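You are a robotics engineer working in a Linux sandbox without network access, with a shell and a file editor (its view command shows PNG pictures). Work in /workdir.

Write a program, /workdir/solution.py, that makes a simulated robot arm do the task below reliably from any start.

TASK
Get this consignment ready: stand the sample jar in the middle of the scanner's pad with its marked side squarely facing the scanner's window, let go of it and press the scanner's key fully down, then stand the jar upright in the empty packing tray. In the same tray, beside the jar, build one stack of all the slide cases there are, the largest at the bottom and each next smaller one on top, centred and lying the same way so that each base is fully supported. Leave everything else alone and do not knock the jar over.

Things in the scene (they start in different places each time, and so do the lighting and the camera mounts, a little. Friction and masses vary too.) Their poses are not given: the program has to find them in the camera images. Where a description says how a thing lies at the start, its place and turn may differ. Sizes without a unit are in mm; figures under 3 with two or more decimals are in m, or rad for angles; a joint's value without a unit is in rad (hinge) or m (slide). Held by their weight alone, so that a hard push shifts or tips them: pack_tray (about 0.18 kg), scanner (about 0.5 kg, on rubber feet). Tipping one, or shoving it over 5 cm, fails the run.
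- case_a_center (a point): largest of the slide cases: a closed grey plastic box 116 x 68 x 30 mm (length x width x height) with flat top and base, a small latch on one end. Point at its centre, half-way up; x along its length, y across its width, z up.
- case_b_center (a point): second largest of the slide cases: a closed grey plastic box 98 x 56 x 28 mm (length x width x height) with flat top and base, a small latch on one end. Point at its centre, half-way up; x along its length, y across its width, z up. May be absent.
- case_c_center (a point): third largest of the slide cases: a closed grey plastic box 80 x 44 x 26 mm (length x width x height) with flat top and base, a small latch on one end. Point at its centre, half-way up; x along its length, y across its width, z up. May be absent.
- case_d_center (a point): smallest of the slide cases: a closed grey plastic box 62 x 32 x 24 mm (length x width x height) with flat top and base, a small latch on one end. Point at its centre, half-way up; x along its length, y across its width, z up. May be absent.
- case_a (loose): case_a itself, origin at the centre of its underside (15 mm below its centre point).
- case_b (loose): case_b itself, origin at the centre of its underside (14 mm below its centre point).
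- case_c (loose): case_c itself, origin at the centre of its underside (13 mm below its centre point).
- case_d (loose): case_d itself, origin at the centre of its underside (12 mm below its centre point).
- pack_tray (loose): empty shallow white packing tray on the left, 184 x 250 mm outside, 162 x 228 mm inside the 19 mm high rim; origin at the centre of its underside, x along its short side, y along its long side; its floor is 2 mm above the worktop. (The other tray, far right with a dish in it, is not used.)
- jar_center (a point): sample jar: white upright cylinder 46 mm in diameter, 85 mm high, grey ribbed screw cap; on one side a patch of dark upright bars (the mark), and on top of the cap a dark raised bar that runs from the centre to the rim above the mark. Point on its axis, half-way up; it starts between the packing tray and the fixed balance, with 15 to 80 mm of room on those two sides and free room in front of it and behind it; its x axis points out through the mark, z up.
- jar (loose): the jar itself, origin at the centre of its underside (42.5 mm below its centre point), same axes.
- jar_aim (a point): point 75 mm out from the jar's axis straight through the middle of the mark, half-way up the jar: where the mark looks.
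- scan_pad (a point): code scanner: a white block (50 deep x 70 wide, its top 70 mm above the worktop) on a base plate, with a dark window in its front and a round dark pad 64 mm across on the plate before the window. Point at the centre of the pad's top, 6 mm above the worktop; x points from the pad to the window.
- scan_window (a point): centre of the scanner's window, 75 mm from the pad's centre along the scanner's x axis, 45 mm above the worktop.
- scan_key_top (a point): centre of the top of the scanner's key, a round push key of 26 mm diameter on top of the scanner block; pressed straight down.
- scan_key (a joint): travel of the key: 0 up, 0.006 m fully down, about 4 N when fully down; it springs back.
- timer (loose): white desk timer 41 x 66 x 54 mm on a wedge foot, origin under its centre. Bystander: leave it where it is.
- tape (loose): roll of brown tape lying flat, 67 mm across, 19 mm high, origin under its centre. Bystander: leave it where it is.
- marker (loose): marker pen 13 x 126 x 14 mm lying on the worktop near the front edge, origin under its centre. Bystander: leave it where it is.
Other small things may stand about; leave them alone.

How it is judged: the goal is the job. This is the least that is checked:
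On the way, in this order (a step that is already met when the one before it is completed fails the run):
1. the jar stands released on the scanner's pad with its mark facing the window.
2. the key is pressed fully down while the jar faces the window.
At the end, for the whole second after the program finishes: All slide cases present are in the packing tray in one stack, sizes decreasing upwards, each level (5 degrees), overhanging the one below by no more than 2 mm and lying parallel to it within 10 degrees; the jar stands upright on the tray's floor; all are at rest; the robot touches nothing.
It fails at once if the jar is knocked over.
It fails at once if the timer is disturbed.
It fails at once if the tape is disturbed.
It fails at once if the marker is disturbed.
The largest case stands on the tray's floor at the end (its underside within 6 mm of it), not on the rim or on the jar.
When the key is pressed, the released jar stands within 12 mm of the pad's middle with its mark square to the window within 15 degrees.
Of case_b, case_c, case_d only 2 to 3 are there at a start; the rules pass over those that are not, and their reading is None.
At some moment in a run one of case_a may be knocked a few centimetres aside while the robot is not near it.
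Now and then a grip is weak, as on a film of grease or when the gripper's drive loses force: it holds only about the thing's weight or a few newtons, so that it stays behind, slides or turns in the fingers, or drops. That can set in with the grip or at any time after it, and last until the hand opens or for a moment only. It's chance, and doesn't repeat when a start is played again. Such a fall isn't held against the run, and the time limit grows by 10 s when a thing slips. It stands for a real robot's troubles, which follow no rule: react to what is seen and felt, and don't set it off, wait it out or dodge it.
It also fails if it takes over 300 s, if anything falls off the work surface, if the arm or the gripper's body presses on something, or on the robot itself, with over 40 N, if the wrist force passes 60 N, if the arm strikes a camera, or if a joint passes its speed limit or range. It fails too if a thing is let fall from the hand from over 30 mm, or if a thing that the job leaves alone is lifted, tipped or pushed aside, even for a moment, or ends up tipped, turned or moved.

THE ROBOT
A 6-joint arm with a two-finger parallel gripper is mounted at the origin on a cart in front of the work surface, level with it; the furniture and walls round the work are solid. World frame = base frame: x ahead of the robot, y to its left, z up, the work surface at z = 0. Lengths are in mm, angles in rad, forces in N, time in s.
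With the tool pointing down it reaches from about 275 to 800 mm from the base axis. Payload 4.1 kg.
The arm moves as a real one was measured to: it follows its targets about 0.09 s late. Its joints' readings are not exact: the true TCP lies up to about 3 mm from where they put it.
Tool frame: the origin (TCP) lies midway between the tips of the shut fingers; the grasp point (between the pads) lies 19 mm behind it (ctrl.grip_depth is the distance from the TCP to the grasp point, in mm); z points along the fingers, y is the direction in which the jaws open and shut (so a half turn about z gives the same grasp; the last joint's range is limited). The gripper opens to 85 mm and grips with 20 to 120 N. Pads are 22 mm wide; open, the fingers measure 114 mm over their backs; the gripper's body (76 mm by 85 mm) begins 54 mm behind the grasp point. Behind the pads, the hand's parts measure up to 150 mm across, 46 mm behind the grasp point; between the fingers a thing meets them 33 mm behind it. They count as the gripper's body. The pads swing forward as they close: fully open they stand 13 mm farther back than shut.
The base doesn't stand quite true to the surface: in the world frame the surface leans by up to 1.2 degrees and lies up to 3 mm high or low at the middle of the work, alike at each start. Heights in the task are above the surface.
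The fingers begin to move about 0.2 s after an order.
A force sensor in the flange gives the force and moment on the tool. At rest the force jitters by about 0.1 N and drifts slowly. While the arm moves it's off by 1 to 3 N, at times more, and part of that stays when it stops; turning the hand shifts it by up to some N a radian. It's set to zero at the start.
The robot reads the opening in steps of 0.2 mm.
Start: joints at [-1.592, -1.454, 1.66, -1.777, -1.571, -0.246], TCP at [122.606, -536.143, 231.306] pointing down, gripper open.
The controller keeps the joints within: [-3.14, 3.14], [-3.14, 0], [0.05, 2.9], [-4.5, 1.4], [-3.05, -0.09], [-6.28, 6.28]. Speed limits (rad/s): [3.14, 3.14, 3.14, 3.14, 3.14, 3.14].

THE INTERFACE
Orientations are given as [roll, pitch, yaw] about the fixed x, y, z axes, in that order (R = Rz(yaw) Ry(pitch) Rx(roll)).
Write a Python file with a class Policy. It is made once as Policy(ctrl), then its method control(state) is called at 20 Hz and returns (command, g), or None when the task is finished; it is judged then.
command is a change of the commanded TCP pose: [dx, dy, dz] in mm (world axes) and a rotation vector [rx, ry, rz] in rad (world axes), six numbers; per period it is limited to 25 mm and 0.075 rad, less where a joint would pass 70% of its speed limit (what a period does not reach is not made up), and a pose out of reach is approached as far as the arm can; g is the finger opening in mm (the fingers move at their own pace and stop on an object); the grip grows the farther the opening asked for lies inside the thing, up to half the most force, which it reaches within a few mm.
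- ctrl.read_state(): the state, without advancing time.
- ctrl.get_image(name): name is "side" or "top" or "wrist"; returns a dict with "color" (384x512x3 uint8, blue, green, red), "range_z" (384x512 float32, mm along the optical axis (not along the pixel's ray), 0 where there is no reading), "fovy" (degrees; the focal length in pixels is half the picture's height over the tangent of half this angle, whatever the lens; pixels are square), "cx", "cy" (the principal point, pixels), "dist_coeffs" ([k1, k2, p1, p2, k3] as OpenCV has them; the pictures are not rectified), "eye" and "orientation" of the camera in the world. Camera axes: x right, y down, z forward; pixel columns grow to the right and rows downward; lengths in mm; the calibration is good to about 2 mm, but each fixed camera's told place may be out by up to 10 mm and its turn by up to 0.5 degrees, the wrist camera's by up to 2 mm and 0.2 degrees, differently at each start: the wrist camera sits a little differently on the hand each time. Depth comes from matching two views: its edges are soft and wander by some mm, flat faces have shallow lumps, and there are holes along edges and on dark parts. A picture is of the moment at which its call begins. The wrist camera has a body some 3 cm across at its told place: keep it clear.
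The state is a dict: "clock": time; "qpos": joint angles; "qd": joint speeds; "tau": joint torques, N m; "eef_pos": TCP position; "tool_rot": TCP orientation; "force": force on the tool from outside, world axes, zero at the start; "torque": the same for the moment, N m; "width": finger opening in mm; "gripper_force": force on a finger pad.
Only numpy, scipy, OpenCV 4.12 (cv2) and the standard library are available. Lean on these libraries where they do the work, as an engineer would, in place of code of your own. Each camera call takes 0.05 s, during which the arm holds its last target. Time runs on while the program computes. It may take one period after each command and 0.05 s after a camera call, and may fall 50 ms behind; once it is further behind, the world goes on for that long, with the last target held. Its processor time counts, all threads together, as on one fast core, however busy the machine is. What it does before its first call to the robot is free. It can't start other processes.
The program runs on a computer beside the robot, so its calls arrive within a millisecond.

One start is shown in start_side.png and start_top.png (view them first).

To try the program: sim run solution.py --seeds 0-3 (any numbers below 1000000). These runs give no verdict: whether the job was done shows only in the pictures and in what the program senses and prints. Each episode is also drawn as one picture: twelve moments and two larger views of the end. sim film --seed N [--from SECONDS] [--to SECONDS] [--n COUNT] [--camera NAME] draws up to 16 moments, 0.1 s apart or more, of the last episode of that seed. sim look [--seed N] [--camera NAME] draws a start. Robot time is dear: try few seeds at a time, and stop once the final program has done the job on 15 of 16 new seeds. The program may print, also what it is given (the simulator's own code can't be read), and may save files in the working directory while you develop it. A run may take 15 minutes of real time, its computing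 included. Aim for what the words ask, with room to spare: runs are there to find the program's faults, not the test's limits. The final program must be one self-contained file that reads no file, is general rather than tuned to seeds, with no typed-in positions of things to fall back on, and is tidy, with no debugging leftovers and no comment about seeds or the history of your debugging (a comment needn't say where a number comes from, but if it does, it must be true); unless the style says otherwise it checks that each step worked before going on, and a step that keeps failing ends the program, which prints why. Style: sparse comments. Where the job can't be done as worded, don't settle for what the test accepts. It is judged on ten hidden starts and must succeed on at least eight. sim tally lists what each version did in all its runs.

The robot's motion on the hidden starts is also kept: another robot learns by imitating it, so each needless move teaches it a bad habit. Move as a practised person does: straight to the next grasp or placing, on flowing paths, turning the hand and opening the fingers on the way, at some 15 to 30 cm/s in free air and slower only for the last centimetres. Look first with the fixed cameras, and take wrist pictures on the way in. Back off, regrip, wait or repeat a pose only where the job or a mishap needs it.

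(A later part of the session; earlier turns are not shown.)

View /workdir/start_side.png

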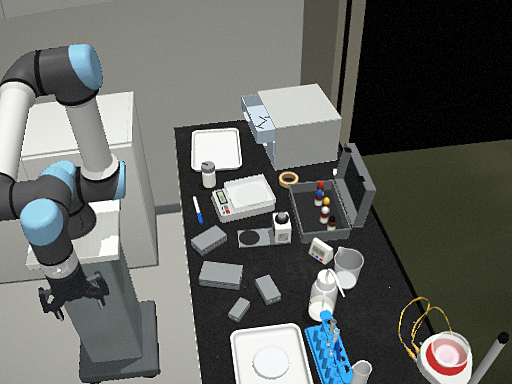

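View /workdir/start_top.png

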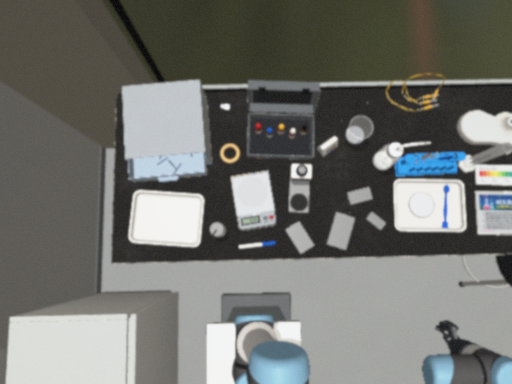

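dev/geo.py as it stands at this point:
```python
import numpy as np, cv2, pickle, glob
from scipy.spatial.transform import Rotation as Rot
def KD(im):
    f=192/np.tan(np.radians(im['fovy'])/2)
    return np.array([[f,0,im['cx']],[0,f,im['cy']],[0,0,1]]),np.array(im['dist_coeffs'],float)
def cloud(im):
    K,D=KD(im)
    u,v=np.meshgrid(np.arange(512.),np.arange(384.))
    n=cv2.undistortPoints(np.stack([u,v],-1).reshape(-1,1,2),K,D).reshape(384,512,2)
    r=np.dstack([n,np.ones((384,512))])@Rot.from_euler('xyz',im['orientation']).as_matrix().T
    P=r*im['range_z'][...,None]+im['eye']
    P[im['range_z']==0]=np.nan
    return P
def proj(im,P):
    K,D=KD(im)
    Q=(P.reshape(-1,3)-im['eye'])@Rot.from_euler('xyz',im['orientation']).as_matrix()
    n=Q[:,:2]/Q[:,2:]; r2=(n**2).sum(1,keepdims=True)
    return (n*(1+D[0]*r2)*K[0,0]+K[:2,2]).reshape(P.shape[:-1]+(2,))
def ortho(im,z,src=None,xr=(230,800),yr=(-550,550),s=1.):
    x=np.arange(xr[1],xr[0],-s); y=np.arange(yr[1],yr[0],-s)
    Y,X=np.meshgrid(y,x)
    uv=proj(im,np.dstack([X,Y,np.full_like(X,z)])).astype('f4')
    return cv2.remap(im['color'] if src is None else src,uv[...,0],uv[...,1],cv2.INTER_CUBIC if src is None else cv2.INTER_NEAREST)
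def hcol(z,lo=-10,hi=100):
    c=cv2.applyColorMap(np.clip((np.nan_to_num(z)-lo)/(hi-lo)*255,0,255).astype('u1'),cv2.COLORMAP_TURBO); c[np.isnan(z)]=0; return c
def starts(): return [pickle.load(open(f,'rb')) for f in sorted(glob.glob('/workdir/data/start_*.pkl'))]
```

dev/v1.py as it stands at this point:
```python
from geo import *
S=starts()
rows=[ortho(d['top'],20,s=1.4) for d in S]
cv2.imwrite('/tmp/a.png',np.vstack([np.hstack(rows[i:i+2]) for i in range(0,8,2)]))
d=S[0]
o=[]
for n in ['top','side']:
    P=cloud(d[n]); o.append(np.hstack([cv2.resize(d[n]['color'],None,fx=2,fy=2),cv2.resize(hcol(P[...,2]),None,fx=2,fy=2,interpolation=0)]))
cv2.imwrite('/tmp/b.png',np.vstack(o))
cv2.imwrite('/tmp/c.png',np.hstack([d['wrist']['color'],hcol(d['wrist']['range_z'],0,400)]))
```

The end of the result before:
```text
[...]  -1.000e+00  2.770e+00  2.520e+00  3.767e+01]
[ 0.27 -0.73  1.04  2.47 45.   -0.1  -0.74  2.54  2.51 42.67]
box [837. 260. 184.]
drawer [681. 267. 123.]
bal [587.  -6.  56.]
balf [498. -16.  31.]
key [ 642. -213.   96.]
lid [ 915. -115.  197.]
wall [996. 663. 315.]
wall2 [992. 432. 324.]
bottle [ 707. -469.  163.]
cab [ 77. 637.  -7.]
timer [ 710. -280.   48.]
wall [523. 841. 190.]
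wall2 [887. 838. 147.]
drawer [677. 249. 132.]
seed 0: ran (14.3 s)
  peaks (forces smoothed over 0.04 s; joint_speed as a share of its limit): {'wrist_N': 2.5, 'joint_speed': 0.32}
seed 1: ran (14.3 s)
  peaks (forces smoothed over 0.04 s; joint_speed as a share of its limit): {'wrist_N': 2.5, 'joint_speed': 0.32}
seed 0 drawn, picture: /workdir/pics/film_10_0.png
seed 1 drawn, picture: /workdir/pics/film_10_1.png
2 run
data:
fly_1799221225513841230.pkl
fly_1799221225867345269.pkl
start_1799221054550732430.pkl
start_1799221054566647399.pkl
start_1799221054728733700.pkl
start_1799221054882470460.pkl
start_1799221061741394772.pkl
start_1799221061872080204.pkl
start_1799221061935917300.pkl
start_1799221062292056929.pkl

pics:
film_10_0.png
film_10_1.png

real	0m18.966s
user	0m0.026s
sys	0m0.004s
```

```bash
cd /workdir/dev; cat > v3.py <<'E'
from geo import *
np.set_printoptions(suppress=True,precision=2,linewidth=160)
log,ims=pickle.load(open(sorted(glob.glob('../data/fly*'))[0],'rb'))
W=[i for i in ims if i['tag'] not in('top','side')]
print([i['tag'] for i in W])
t=[np.hstack([i['color'],hcol(cloud(i)[...,2])]) for i in W if i['tag']!='mov']+[np.hstack([i['color'],hcol(cloud(i)[...,2])]) for i in W if i['tag']=='mov'][4:5]
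cv2.imwrite('/tmp/a.png',np.vstack([np.hstack(t[i:i+2]) for i in range(0,8,2)]))
for st,p,g in log[:75:2]: print('%.2f'%st['clock'],p,st['eef_pos'],'%.3f'%st['tool_rot'][2],st['force'])
for st,p,g in log[-52:]: print('%.2f'%st['clock'],g,st['width'],st['gripper_force'],st['force'])
for i in W:
    R=Rot.from_euler('xyz',i['st']['tool_rot']).as_matrix()
    P=cloud(i); g=i['color'].mean(2)
    m=(P[...,0]>290)&(P[...,0]<750)&(abs(P[...,1])<480)&(abs(P[...,2])<15)&(g<70)
    p=P[m]; A=np.c_[p[:,0]-450,p[:,1],np.ones(len(p))]; k=np.ones(len(p),bool)
    if len(p)<100: continue
    for t in [10,6,3,2]:
        c=np.linalg.lstsq(A[k],p[k,2],rcond=None)[0]; r=p[:,2]-A@c; k=abs(r)<t
    print(i['tag'],R.T@(i['eye']-i['st']['eef_pos']),len(p),np.degrees(c[:2]),c[2].round(2),r[k].std().round(2),(p[k].mean(0)))
E
python3 v3.py
```

View /tmp/a.png

View /workdir/pics/film_10_0.png

```text
['mov', 'mov', 'mov', 'rest', 'rest', 'mov', 'mov', 'mov', 'rest', 'rest', 'rest', 'g46', 'g0']
0.00 [ 123.   -535.75  231.22   -1.34] [ 122.61 -536.14  231.3 ] -1.346 [0. 0. 0.]
0.20 [ 126.03 -532.73  230.61   -1.33] [ 122.91 -535.86  231.24] -1.344 [-0.25 -0.36 -0.27]
0.30 [ 131.82 -526.97  229.46   -1.3 ] [ 125.12 -533.6   230.71] -1.332 [-0.36  0.41  0.17]
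0.40 [ 140.08 -518.76  227.81   -1.25] [ 130.11 -528.65  229.74] -1.306 [ 0.02 -0.06  0.68]
0.50 [ 150.51 -508.38  225.74   -1.2 ] [ 137.68 -521.15  228.23] -1.267 [-0.19  0.5   0.69]
0.60 [ 162.82 -496.12  223.28   -1.14] [ 147.5  -511.41  226.3 ] -1.216 [ 0.39  0.34 -0.3 ]
0.70 [ 176.74 -482.28  220.51   -1.06] [ 159.31 -499.68  223.95] -1.154 [ 0.18  0.05 -1.18]
0.85 [ 191.95 -467.13  217.48   -0.98] [ 173.7  -485.41  221.17] -1.079 [-0.59 -0.62  0.49]
0.95 [ 208.18 -450.98  214.24   -0.9 ] [ 187.65 -471.52  218.3 ] -1.006 [0.58 1.33 0.03]
1.05 [ 225.14 -434.11  210.86   -0.81] [ 203.61 -455.7   215.17] -0.923 [0.36 0.69 0.58]
1.15 [ 242.53 -416.8   207.4    -0.72] [ 220.39 -439.02  211.84] -0.835 [ 0.28  1.26 -1.33]
1.25 [ 260.07 -399.35  203.9    -0.63] [ 237.66 -421.84  208.41] -0.745 [1.45 1.78 0.43]
1.35 [ 277.46 -382.04  200.43   -0.54] [ 255.17 -404.43  204.94] -0.653 [1.17 2.05 0.21]
1.50 [ 294.42 -365.16  197.06   -0.45] [ 273.81 -385.85  201.25] -0.556 [ 0.51  1.47 -0.04]
1.60 [ 310.65 -349.01  193.82   -0.36] [ 289.7  -370.06  198.02] -0.473 [ 1.05  3.8  -0.92]
1.70 [ 325.87 -333.87  190.79   -0.28] [ 306.09 -353.73  194.78] -0.387 [ 1.02  2.86 -0.31]
1.80 [ 339.78 -320.02  188.02   -0.21] [ 321.59 -338.27  191.69] -0.306 [0.85 4.42 0.56]
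1.90 [ 352.1  -307.77  185.56   -0.15] [ 335.87 -324.06  188.85] -0.231 [2.46 3.91 0.53]
2.00 [ 362.53 -297.39  183.48   -0.09] [ 348.62 -311.32  186.28] -0.164 [1.79 4.42 0.12]
2.15 [ 370.78 -289.17  181.84   -0.05] [ 360.38 -299.56  183.93] -0.103 [ 0.82  4.8  -0.4 ]
2.25 [ 376.57 -283.41  180.68   -0.02] [ 368.45 -291.52  182.3 ] -0.060 [ 2.54  5.54 -0.23]
2.35 [ 379.61 -280.39  180.08   -0.  ] [ 374.92 -285.06  181.03] -0.027 [ 2.05  5.28 -0.21]
2.45 [ 380. -280.  180.    0.] [ 378.73 -281.21  180.24] -0.007 [ 1.59  5.26 -0.06]
2.55 [ 380. -280.  180.    0.] [ 379.93 -280.06  180.04] -0.001 [ 0.88  5.04 -0.25]
2.65 [ 380. -280.  180.    0.] [ 380.02 -279.99  180.01] -0.000 [ 0.74  5.13 -0.16]
2.75 [ 380.59 -279.01  179.93    0.  ] [ 380.   -279.99  180.  ] 0.000 [ 1.02  4.89 -0.34]
2.90 [ 384.99 -271.69  179.45    0.  ] [ 380.44 -279.31  179.96] -0.000 [ 0.01  4.3  -0.39]
3.00 [ 392.88 -258.54  178.57    0.  ] [ 383.72 -273.85  179.56] -0.000 [-0.01  3.55 -0.03]
3.10 [ 403.33 -241.11  177.41    0.  ] [ 390.63 -262.42  178.8 ] -0.001 [ 0.32  4.04 -0.21]
3.20 [ 415.42 -220.96  176.06    0.  ] [ 400.4  -246.22  177.73] -0.000 [ 1.85  4.24 -0.28]
3.30 [ 428.21 -199.65  174.64    0.  ] [ 412.06 -226.85  176.47] -0.000 [ 0.48  4.25 -0.26]
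3.40 [ 440.77 -178.72  173.25    0.  ] [ 424.65 -205.87  175.05] -0.000 [1.3  3.98 0.5 ]
3.50 [ 452.16 -159.74  171.98    0.  ] [ 437.27 -184.8   173.65] 0.000 [ 1.46  5.3  -1.13]
3.60 [ 461.45 -144.25  170.95    0.  ] [ 448.97 -165.25  172.36] 0.000 [ 1.78  4.67 -1.14]
3.70 [ 467.71 -133.82  170.25    0.  ] [ 458.84 -148.72  171.28] 0.000 [ 1.5   5.03 -1.24]
3.80 [ 470. -130.  170.    0.] [ 465.92 -136.78  170.45] 0.000 [ 2.12  5.96 -0.3 ]
3.90 [ 470. -130.  170.    0.] [ 469.38 -130.94  170.1 ] 0.001 [1.12 5.48 0.47]
4.00 [ 470. -130.  170.    0.] [ 469.98 -129.98  170.  ] 0.000 [1.24 4.95 0.42]
10.20 85 85.0 0.0 [ 0.2  -0.59  0.49]
10.25 85 85.0 0.0 [ 0.06 -0.57  0.26]
10.30 46 85.0 0.0 [ 0.   -0.43  0.31]
10.45 46 85.0 0.0 [ 0.13 -0.21  0.41]
10.50 46 85.0 0.0 [-0.09 -0.49  0.44]
10.55 46 85.0 0.0 [ 0.31 -0.35  0.44]
10.60 46 85.0 0.0 [ 0.19 -0.6   0.4 ]
10.65 46 79.39 0.0 [ 0.06 -0.43  0.59]
10.70 46 72.76 0.0 [ 0.14 -0.5   0.53]
10.75 46 65.79 0.0 [ 0.24 -0.34  0.45]
10.80 46 58.650000000000006 0.0 [-0.04 -0.6   0.37]
10.85 46 51.17000000000001 0.0 [-0.   -0.45  0.3 ]
10.90 46 46.24 0.0 [ 0.2  -0.58  0.44]
10.95 46 46.07 0.0 [ 0.15 -0.4   0.41]
11.00 46 46.07 0.0 [ 0.09 -0.75  0.26]
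11.05 46 46.07 0.0 [ 0.12 -0.35  0.29]
11.10 46 46.07 0.0 [ 0.18 -0.57  0.5 ]
11.15 46 46.07 0.0 [ 0.1  -0.46  0.11]
11.20 46 46.07 0.0 [ 0.33 -0.54  0.31]
11.25 46 46.07 0.0 [ 0.14 -0.47  0.41]
11.30 46 46.07 0.0 [ 0.08 -0.47  0.16]
11.35 46 46.07 0.0 [ 0.33 -0.57  0.12]
11.40 46 46.07 0.0 [ 0.21 -0.48  0.55]
11.45 46 46.07 0.0 [ 0.26 -0.5   0.33]
11.50 46 46.07 0.0 [ 0.17 -0.47  0.26]
11.55 46 46.07 0.0 [ 0.36 -0.37  0.39]
11.60 46 46.07 0.0 [ 0.18 -0.38  0.44]
11.65 0 46.07 0.0 [ 0.26 -0.48  0.26]
11.75 0 46.07 0.0 [ 0.28 -0.29  0.39]
11.80 0 46.07 0.0 [ 0.09 -0.72  0.3 ]
11.85 0 46.07 0.0 [ 0.24 -0.66  0.41]
11.90 0 46.07 0.0 [ 0.09 -0.36  0.35]
11.95 0 40.120000000000005 0.0 [-0.02 -0.64  0.23]
12.00 0 32.81 0.0 [ 0.36 -0.89  0.03]
12.05 0 25.16 0.0 [ 0.03 -0.63  0.28]
12.10 0 17.68 0.0 [ 0.14 -0.47  0.11]
12.15 0 10.200000000000001 0.0 [ 0.06 -0.49  0.12]
12.20 0 2.72 0.0 [ 0.23 -0.4  -0.03]
12.25 0 0.0 0.0 [ 0.38 -0.48  0.32]
12.30 0 0.0 0.0 [ 0.14 -0.24  0.41]
12.35 0 0.0 0.0 [ 0.28 -0.74  0.39]
12.40 0 0.0 0.0 [ 0.2  -0.76  0.37]
12.45 0 0.0 0.0 [ 0.28 -0.71  0.5 ]
12.50 0 0.0 0.0 [ 0.3  -0.42  0.17]
12.55 0 0.0 0.0 [ 0.16 -0.57  0.34]
12.60 0 0.0 0.0 [ 0.15 -0.71  0.5 ]
12.65 0 0.0 0.0 [ 0.19 -0.43  0.53]
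12.70 0 0.0 0.0 [ 0.17 -0.55  0.52]
12.75 0 0.0 0.0 [ 0.04 -0.64  0.27]
12.80 0 0.0 0.0 [ 0.35 -0.48  0.53]
12.85 0 0.0 0.0 [ 0.35 -0.34  0.6 ]
12.90 0 0.0 0.0 [ 0.25 -0.4   0.49]
mov [  71.19    5.54 -143.16] 9529 [ 0.01 -0.81] 2.56 0.75 [ 402.81 -367.39    7.73]
mov [  71.19    5.54 -143.12] 22198 [-0.12 -0.82] 2.17 0.77 [ 423.85 -320.28    6.77]
mov [  71.19    5.52 -143.13] 46476 [-0.18 -0.82] 2.05 0.75 [ 449.96 -239.05    5.46]
rest [  71.19    5.54 -143.13] 56201 [-0.2  -0.82] 2.02 0.74 [ 464.25 -244.      5.46]
rest [  71.19    5.52 -143.13] 76019 [-0.15 -0.76] 2.06 0.73 [ 501.08 -157.21    4.01]
mov [  71.18    5.53 -143.13] 77617 [-0.16 -0.74] 1.99 0.73 [ 494.16 -101.33    3.17]
mov [  71.19    5.54 -143.13] 67942 [-0.18 -0.71] 1.84 0.73 [474.54  -2.94   1.78]
mov [  71.18    5.53 -143.1 ] 49305 [-0.19 -0.67] 1.67 0.74 [450.53  63.92   0.91]
rest [  71.2     5.54 -143.13] 44344 [-0.21 -0.66] 1.58 0.73 [442.65  86.74   0.6 ]
rest [  71.18    5.53 -143.14] 51782 [-0.07 -0.6 ] 1.46 0.69 [480.39 130.41   0.06]
rest [  71.19    5.53 -143.14] 34987 [-0.09 -0.56] 0.81 0.72 [495.3  253.87  -1.75]
g46 [  71.18    5.52 -143.13] 35271 [-0.1  -0.56] 0.82 0.72 [498.28 256.05  -1.78]
g0 [  71.19    5.54 -143.14] 33331 [-0.11 -0.55] 0.8 0.72 [511.1  246.32  -1.69]
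```

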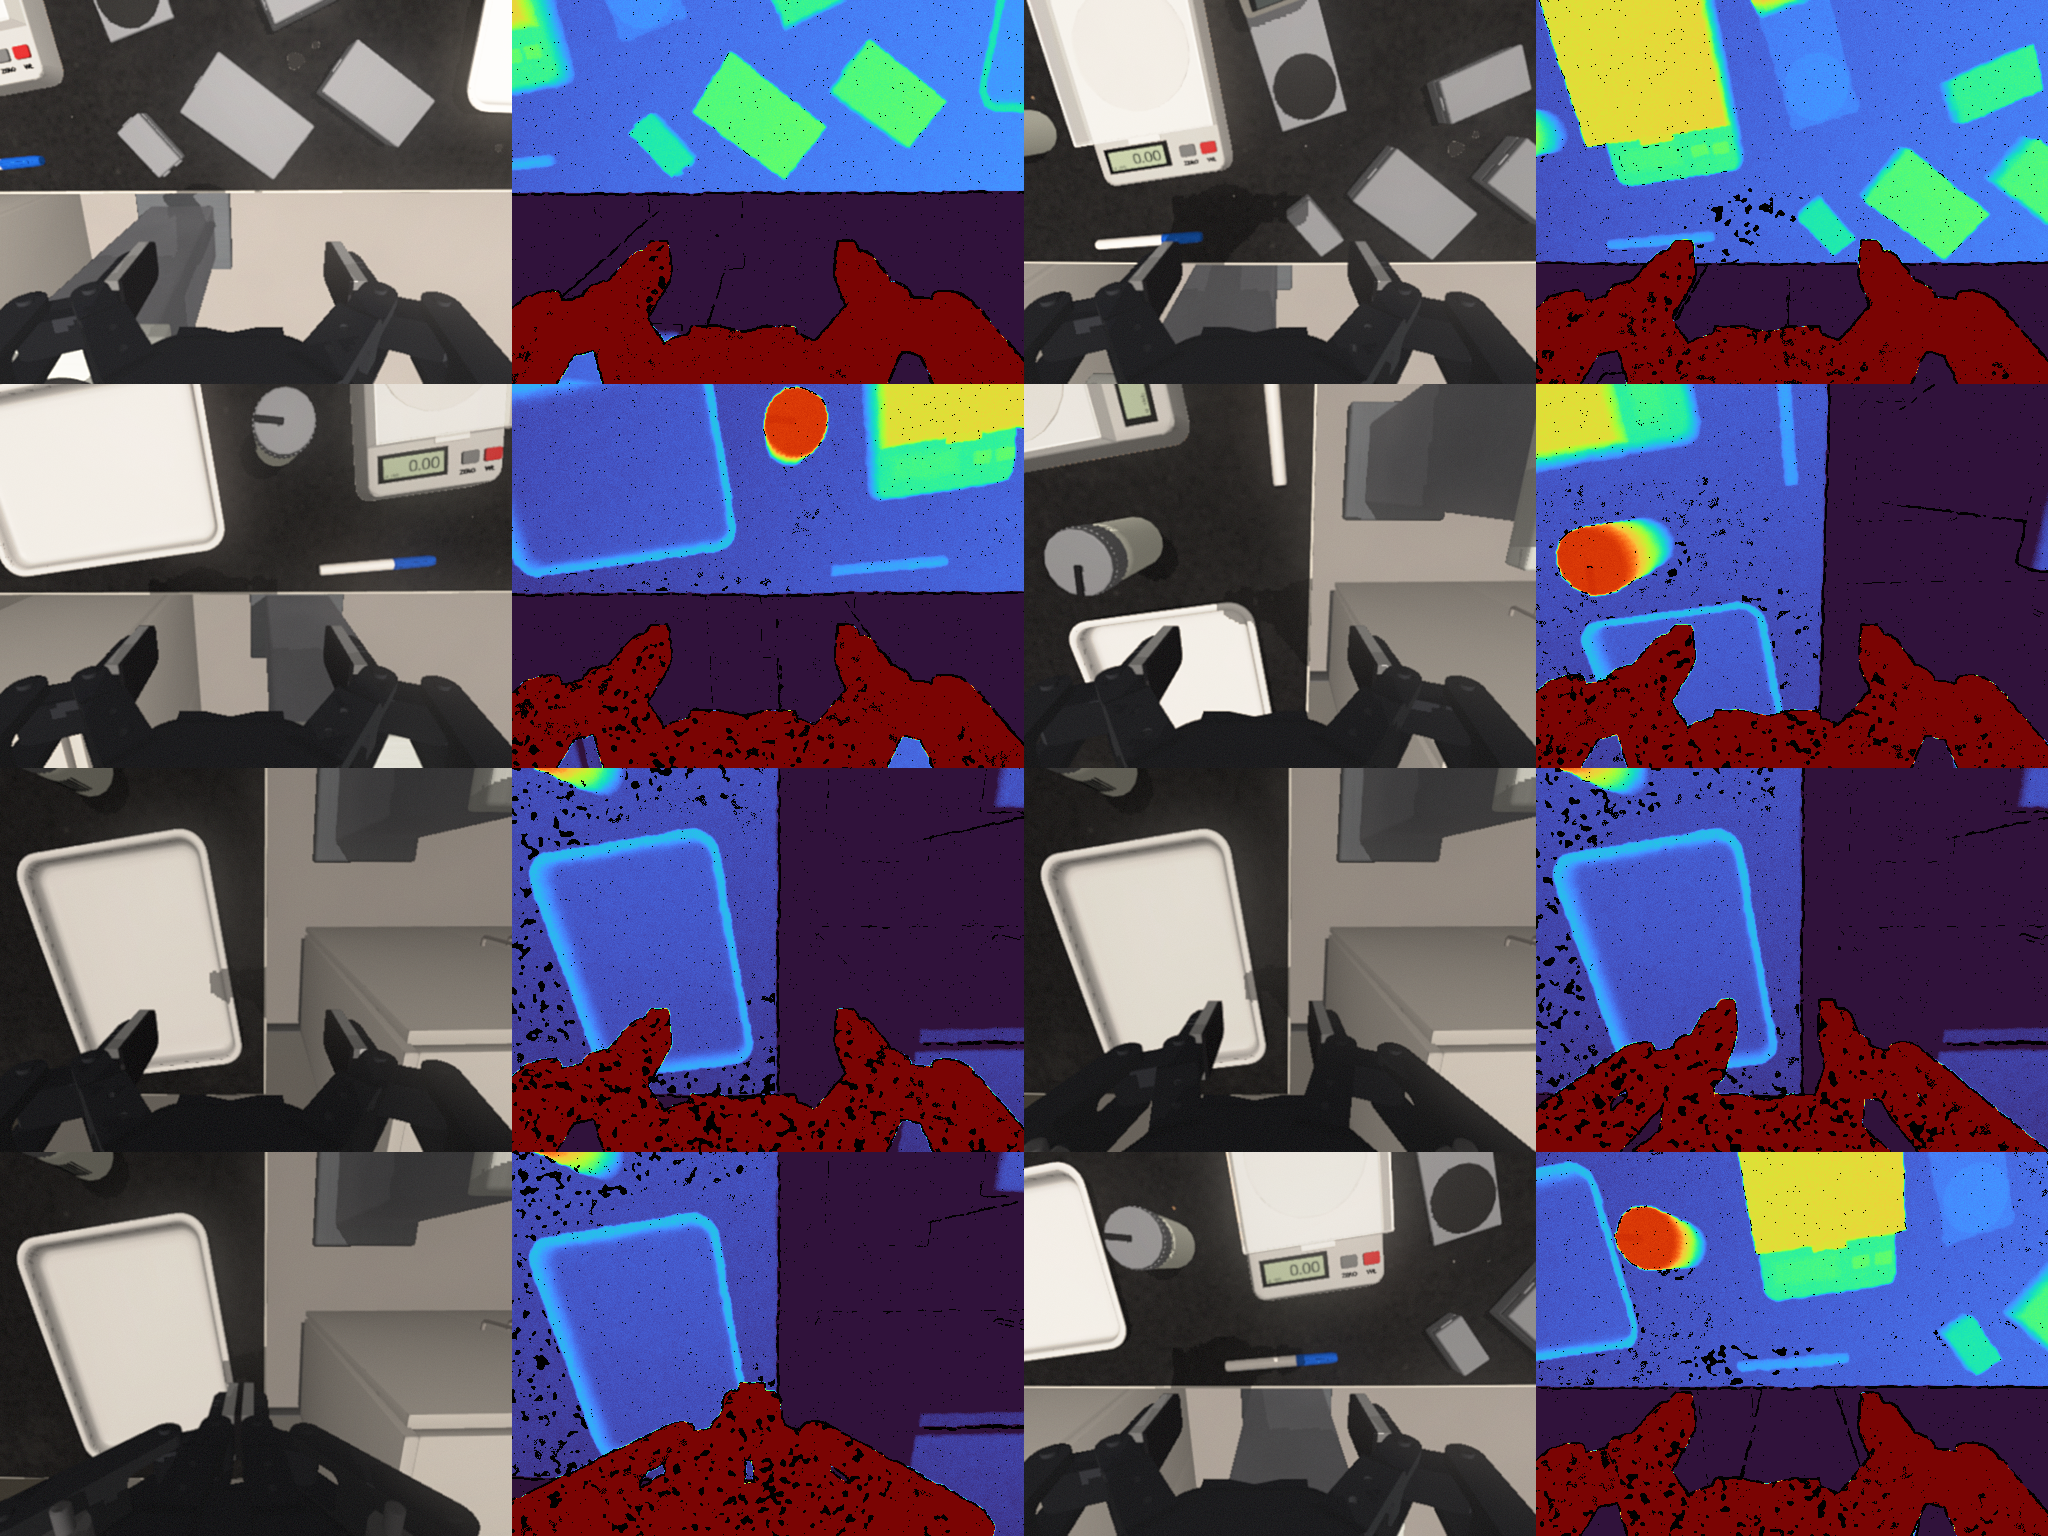

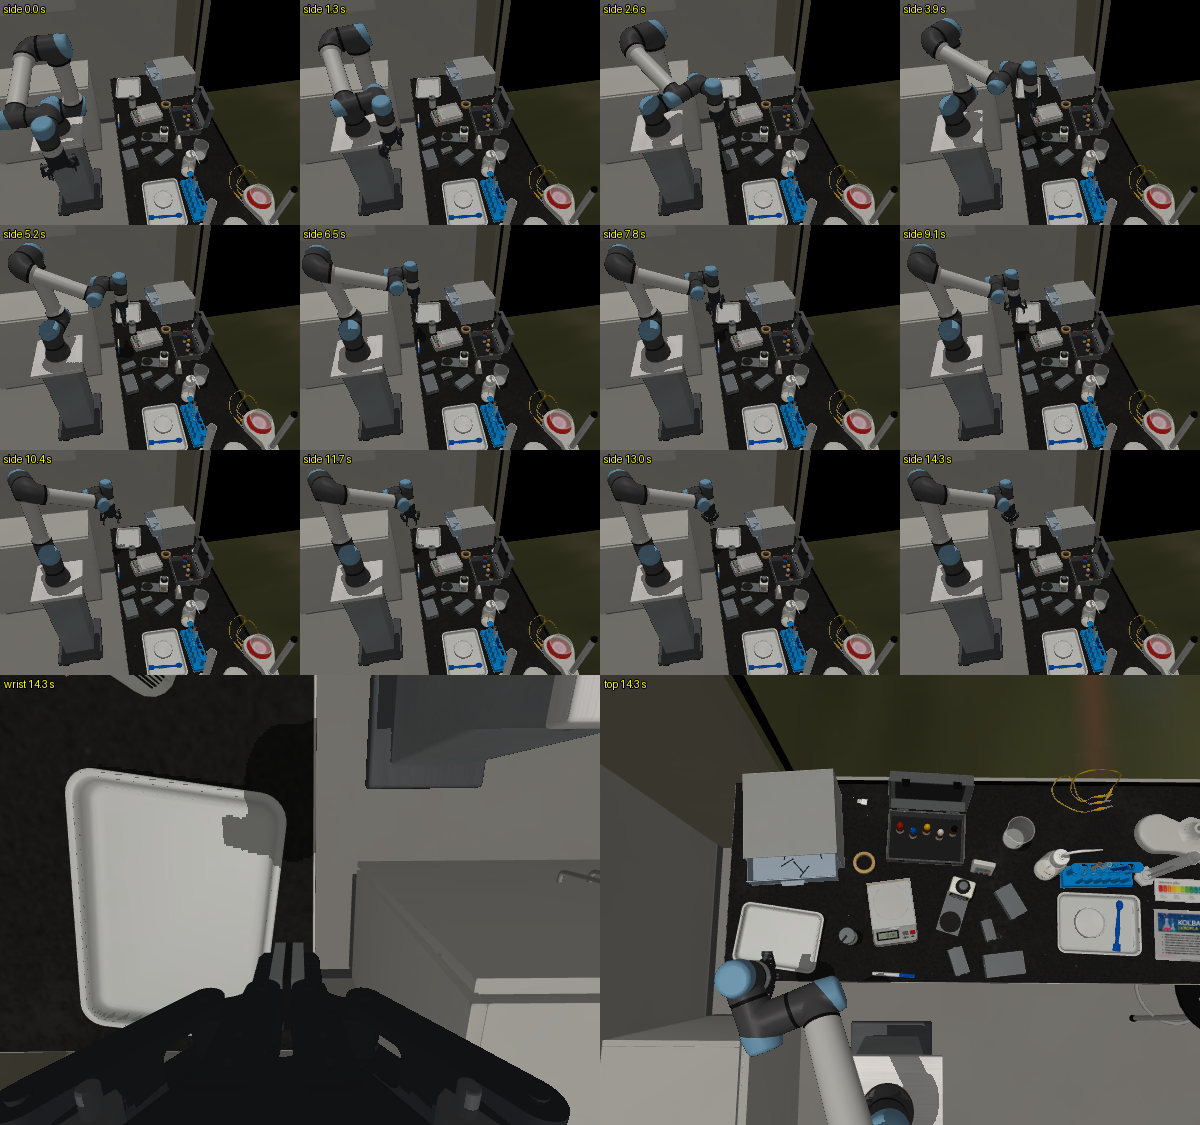

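```bash
cd /workdir; sed -i '/print/d;/for n in \[.top.,.side.,.wrist.\]:$/d' dev/cap.py; cat dev/cap.py; sim run dev/cap.py --seeds 8-23 | tail -1; cd dev; cat > v4.py <<'E'
from geo import *
np.set_printoptions(suppress=True,precision=1,linewidth=160)
log,ims=pickle.load(open(sorted(glob.glob('../data/fly*'))[0],'rb'))
W=[i for i in ims if i['tag'] not in('top','side')]
out=[]
for i in W[-3:]:
    R=Rot.from_euler('xyz',i['st']['tool_rot']).as_matrix()
    P=(cloud(i).reshape(-1,3)-i['st']['eef_pos'])@R
    P=P[P[:,2]<5]
    im=np.zeros((400,720,3),'u1')
    for k in range(0,720,40): im[:,k]=50
    for k in range(0,400,40): im[k]=50
    u=(P[:,1]*4+360).astype(int).clip(0,719); v=(P[:,2]*4+360).astype(int).clip(0,399)
    im[v,u]=hcol(P[:,:1],-10,40)[:,0]
    out.append(im)
cv2.imwrite('/tmp/a.png',np.hstack(out))
S=starts()[8:]
rows=[ortho(d['top'],20,s=2,xr=(340,780),yr=(-480,500)) for d in S]
cv2.imwrite('/tmp/b.png',np.vstack([np.hstack(rows[i:i+4]) for i in range(0,16,4)]))
E
python3 v4.py
```

View /tmp/a.png

View /tmp/b.png

```text
import numpy as np, pickle, time, os
class Policy:
    def __init__(s, ctrl):
        s.c=ctrl
    def control(s, st):
        d={n:s.c.get_image(n) for n in ['top','side','wrist']}
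        d['top2']=s.c.get_image('top'); d['side2']=s.c.get_image('side')
        d['st']=st
        pickle.dump(d,open('/workdir/data/start_%d.pkl'%time.time_ns(),'wb'))
        return None
16 run
```

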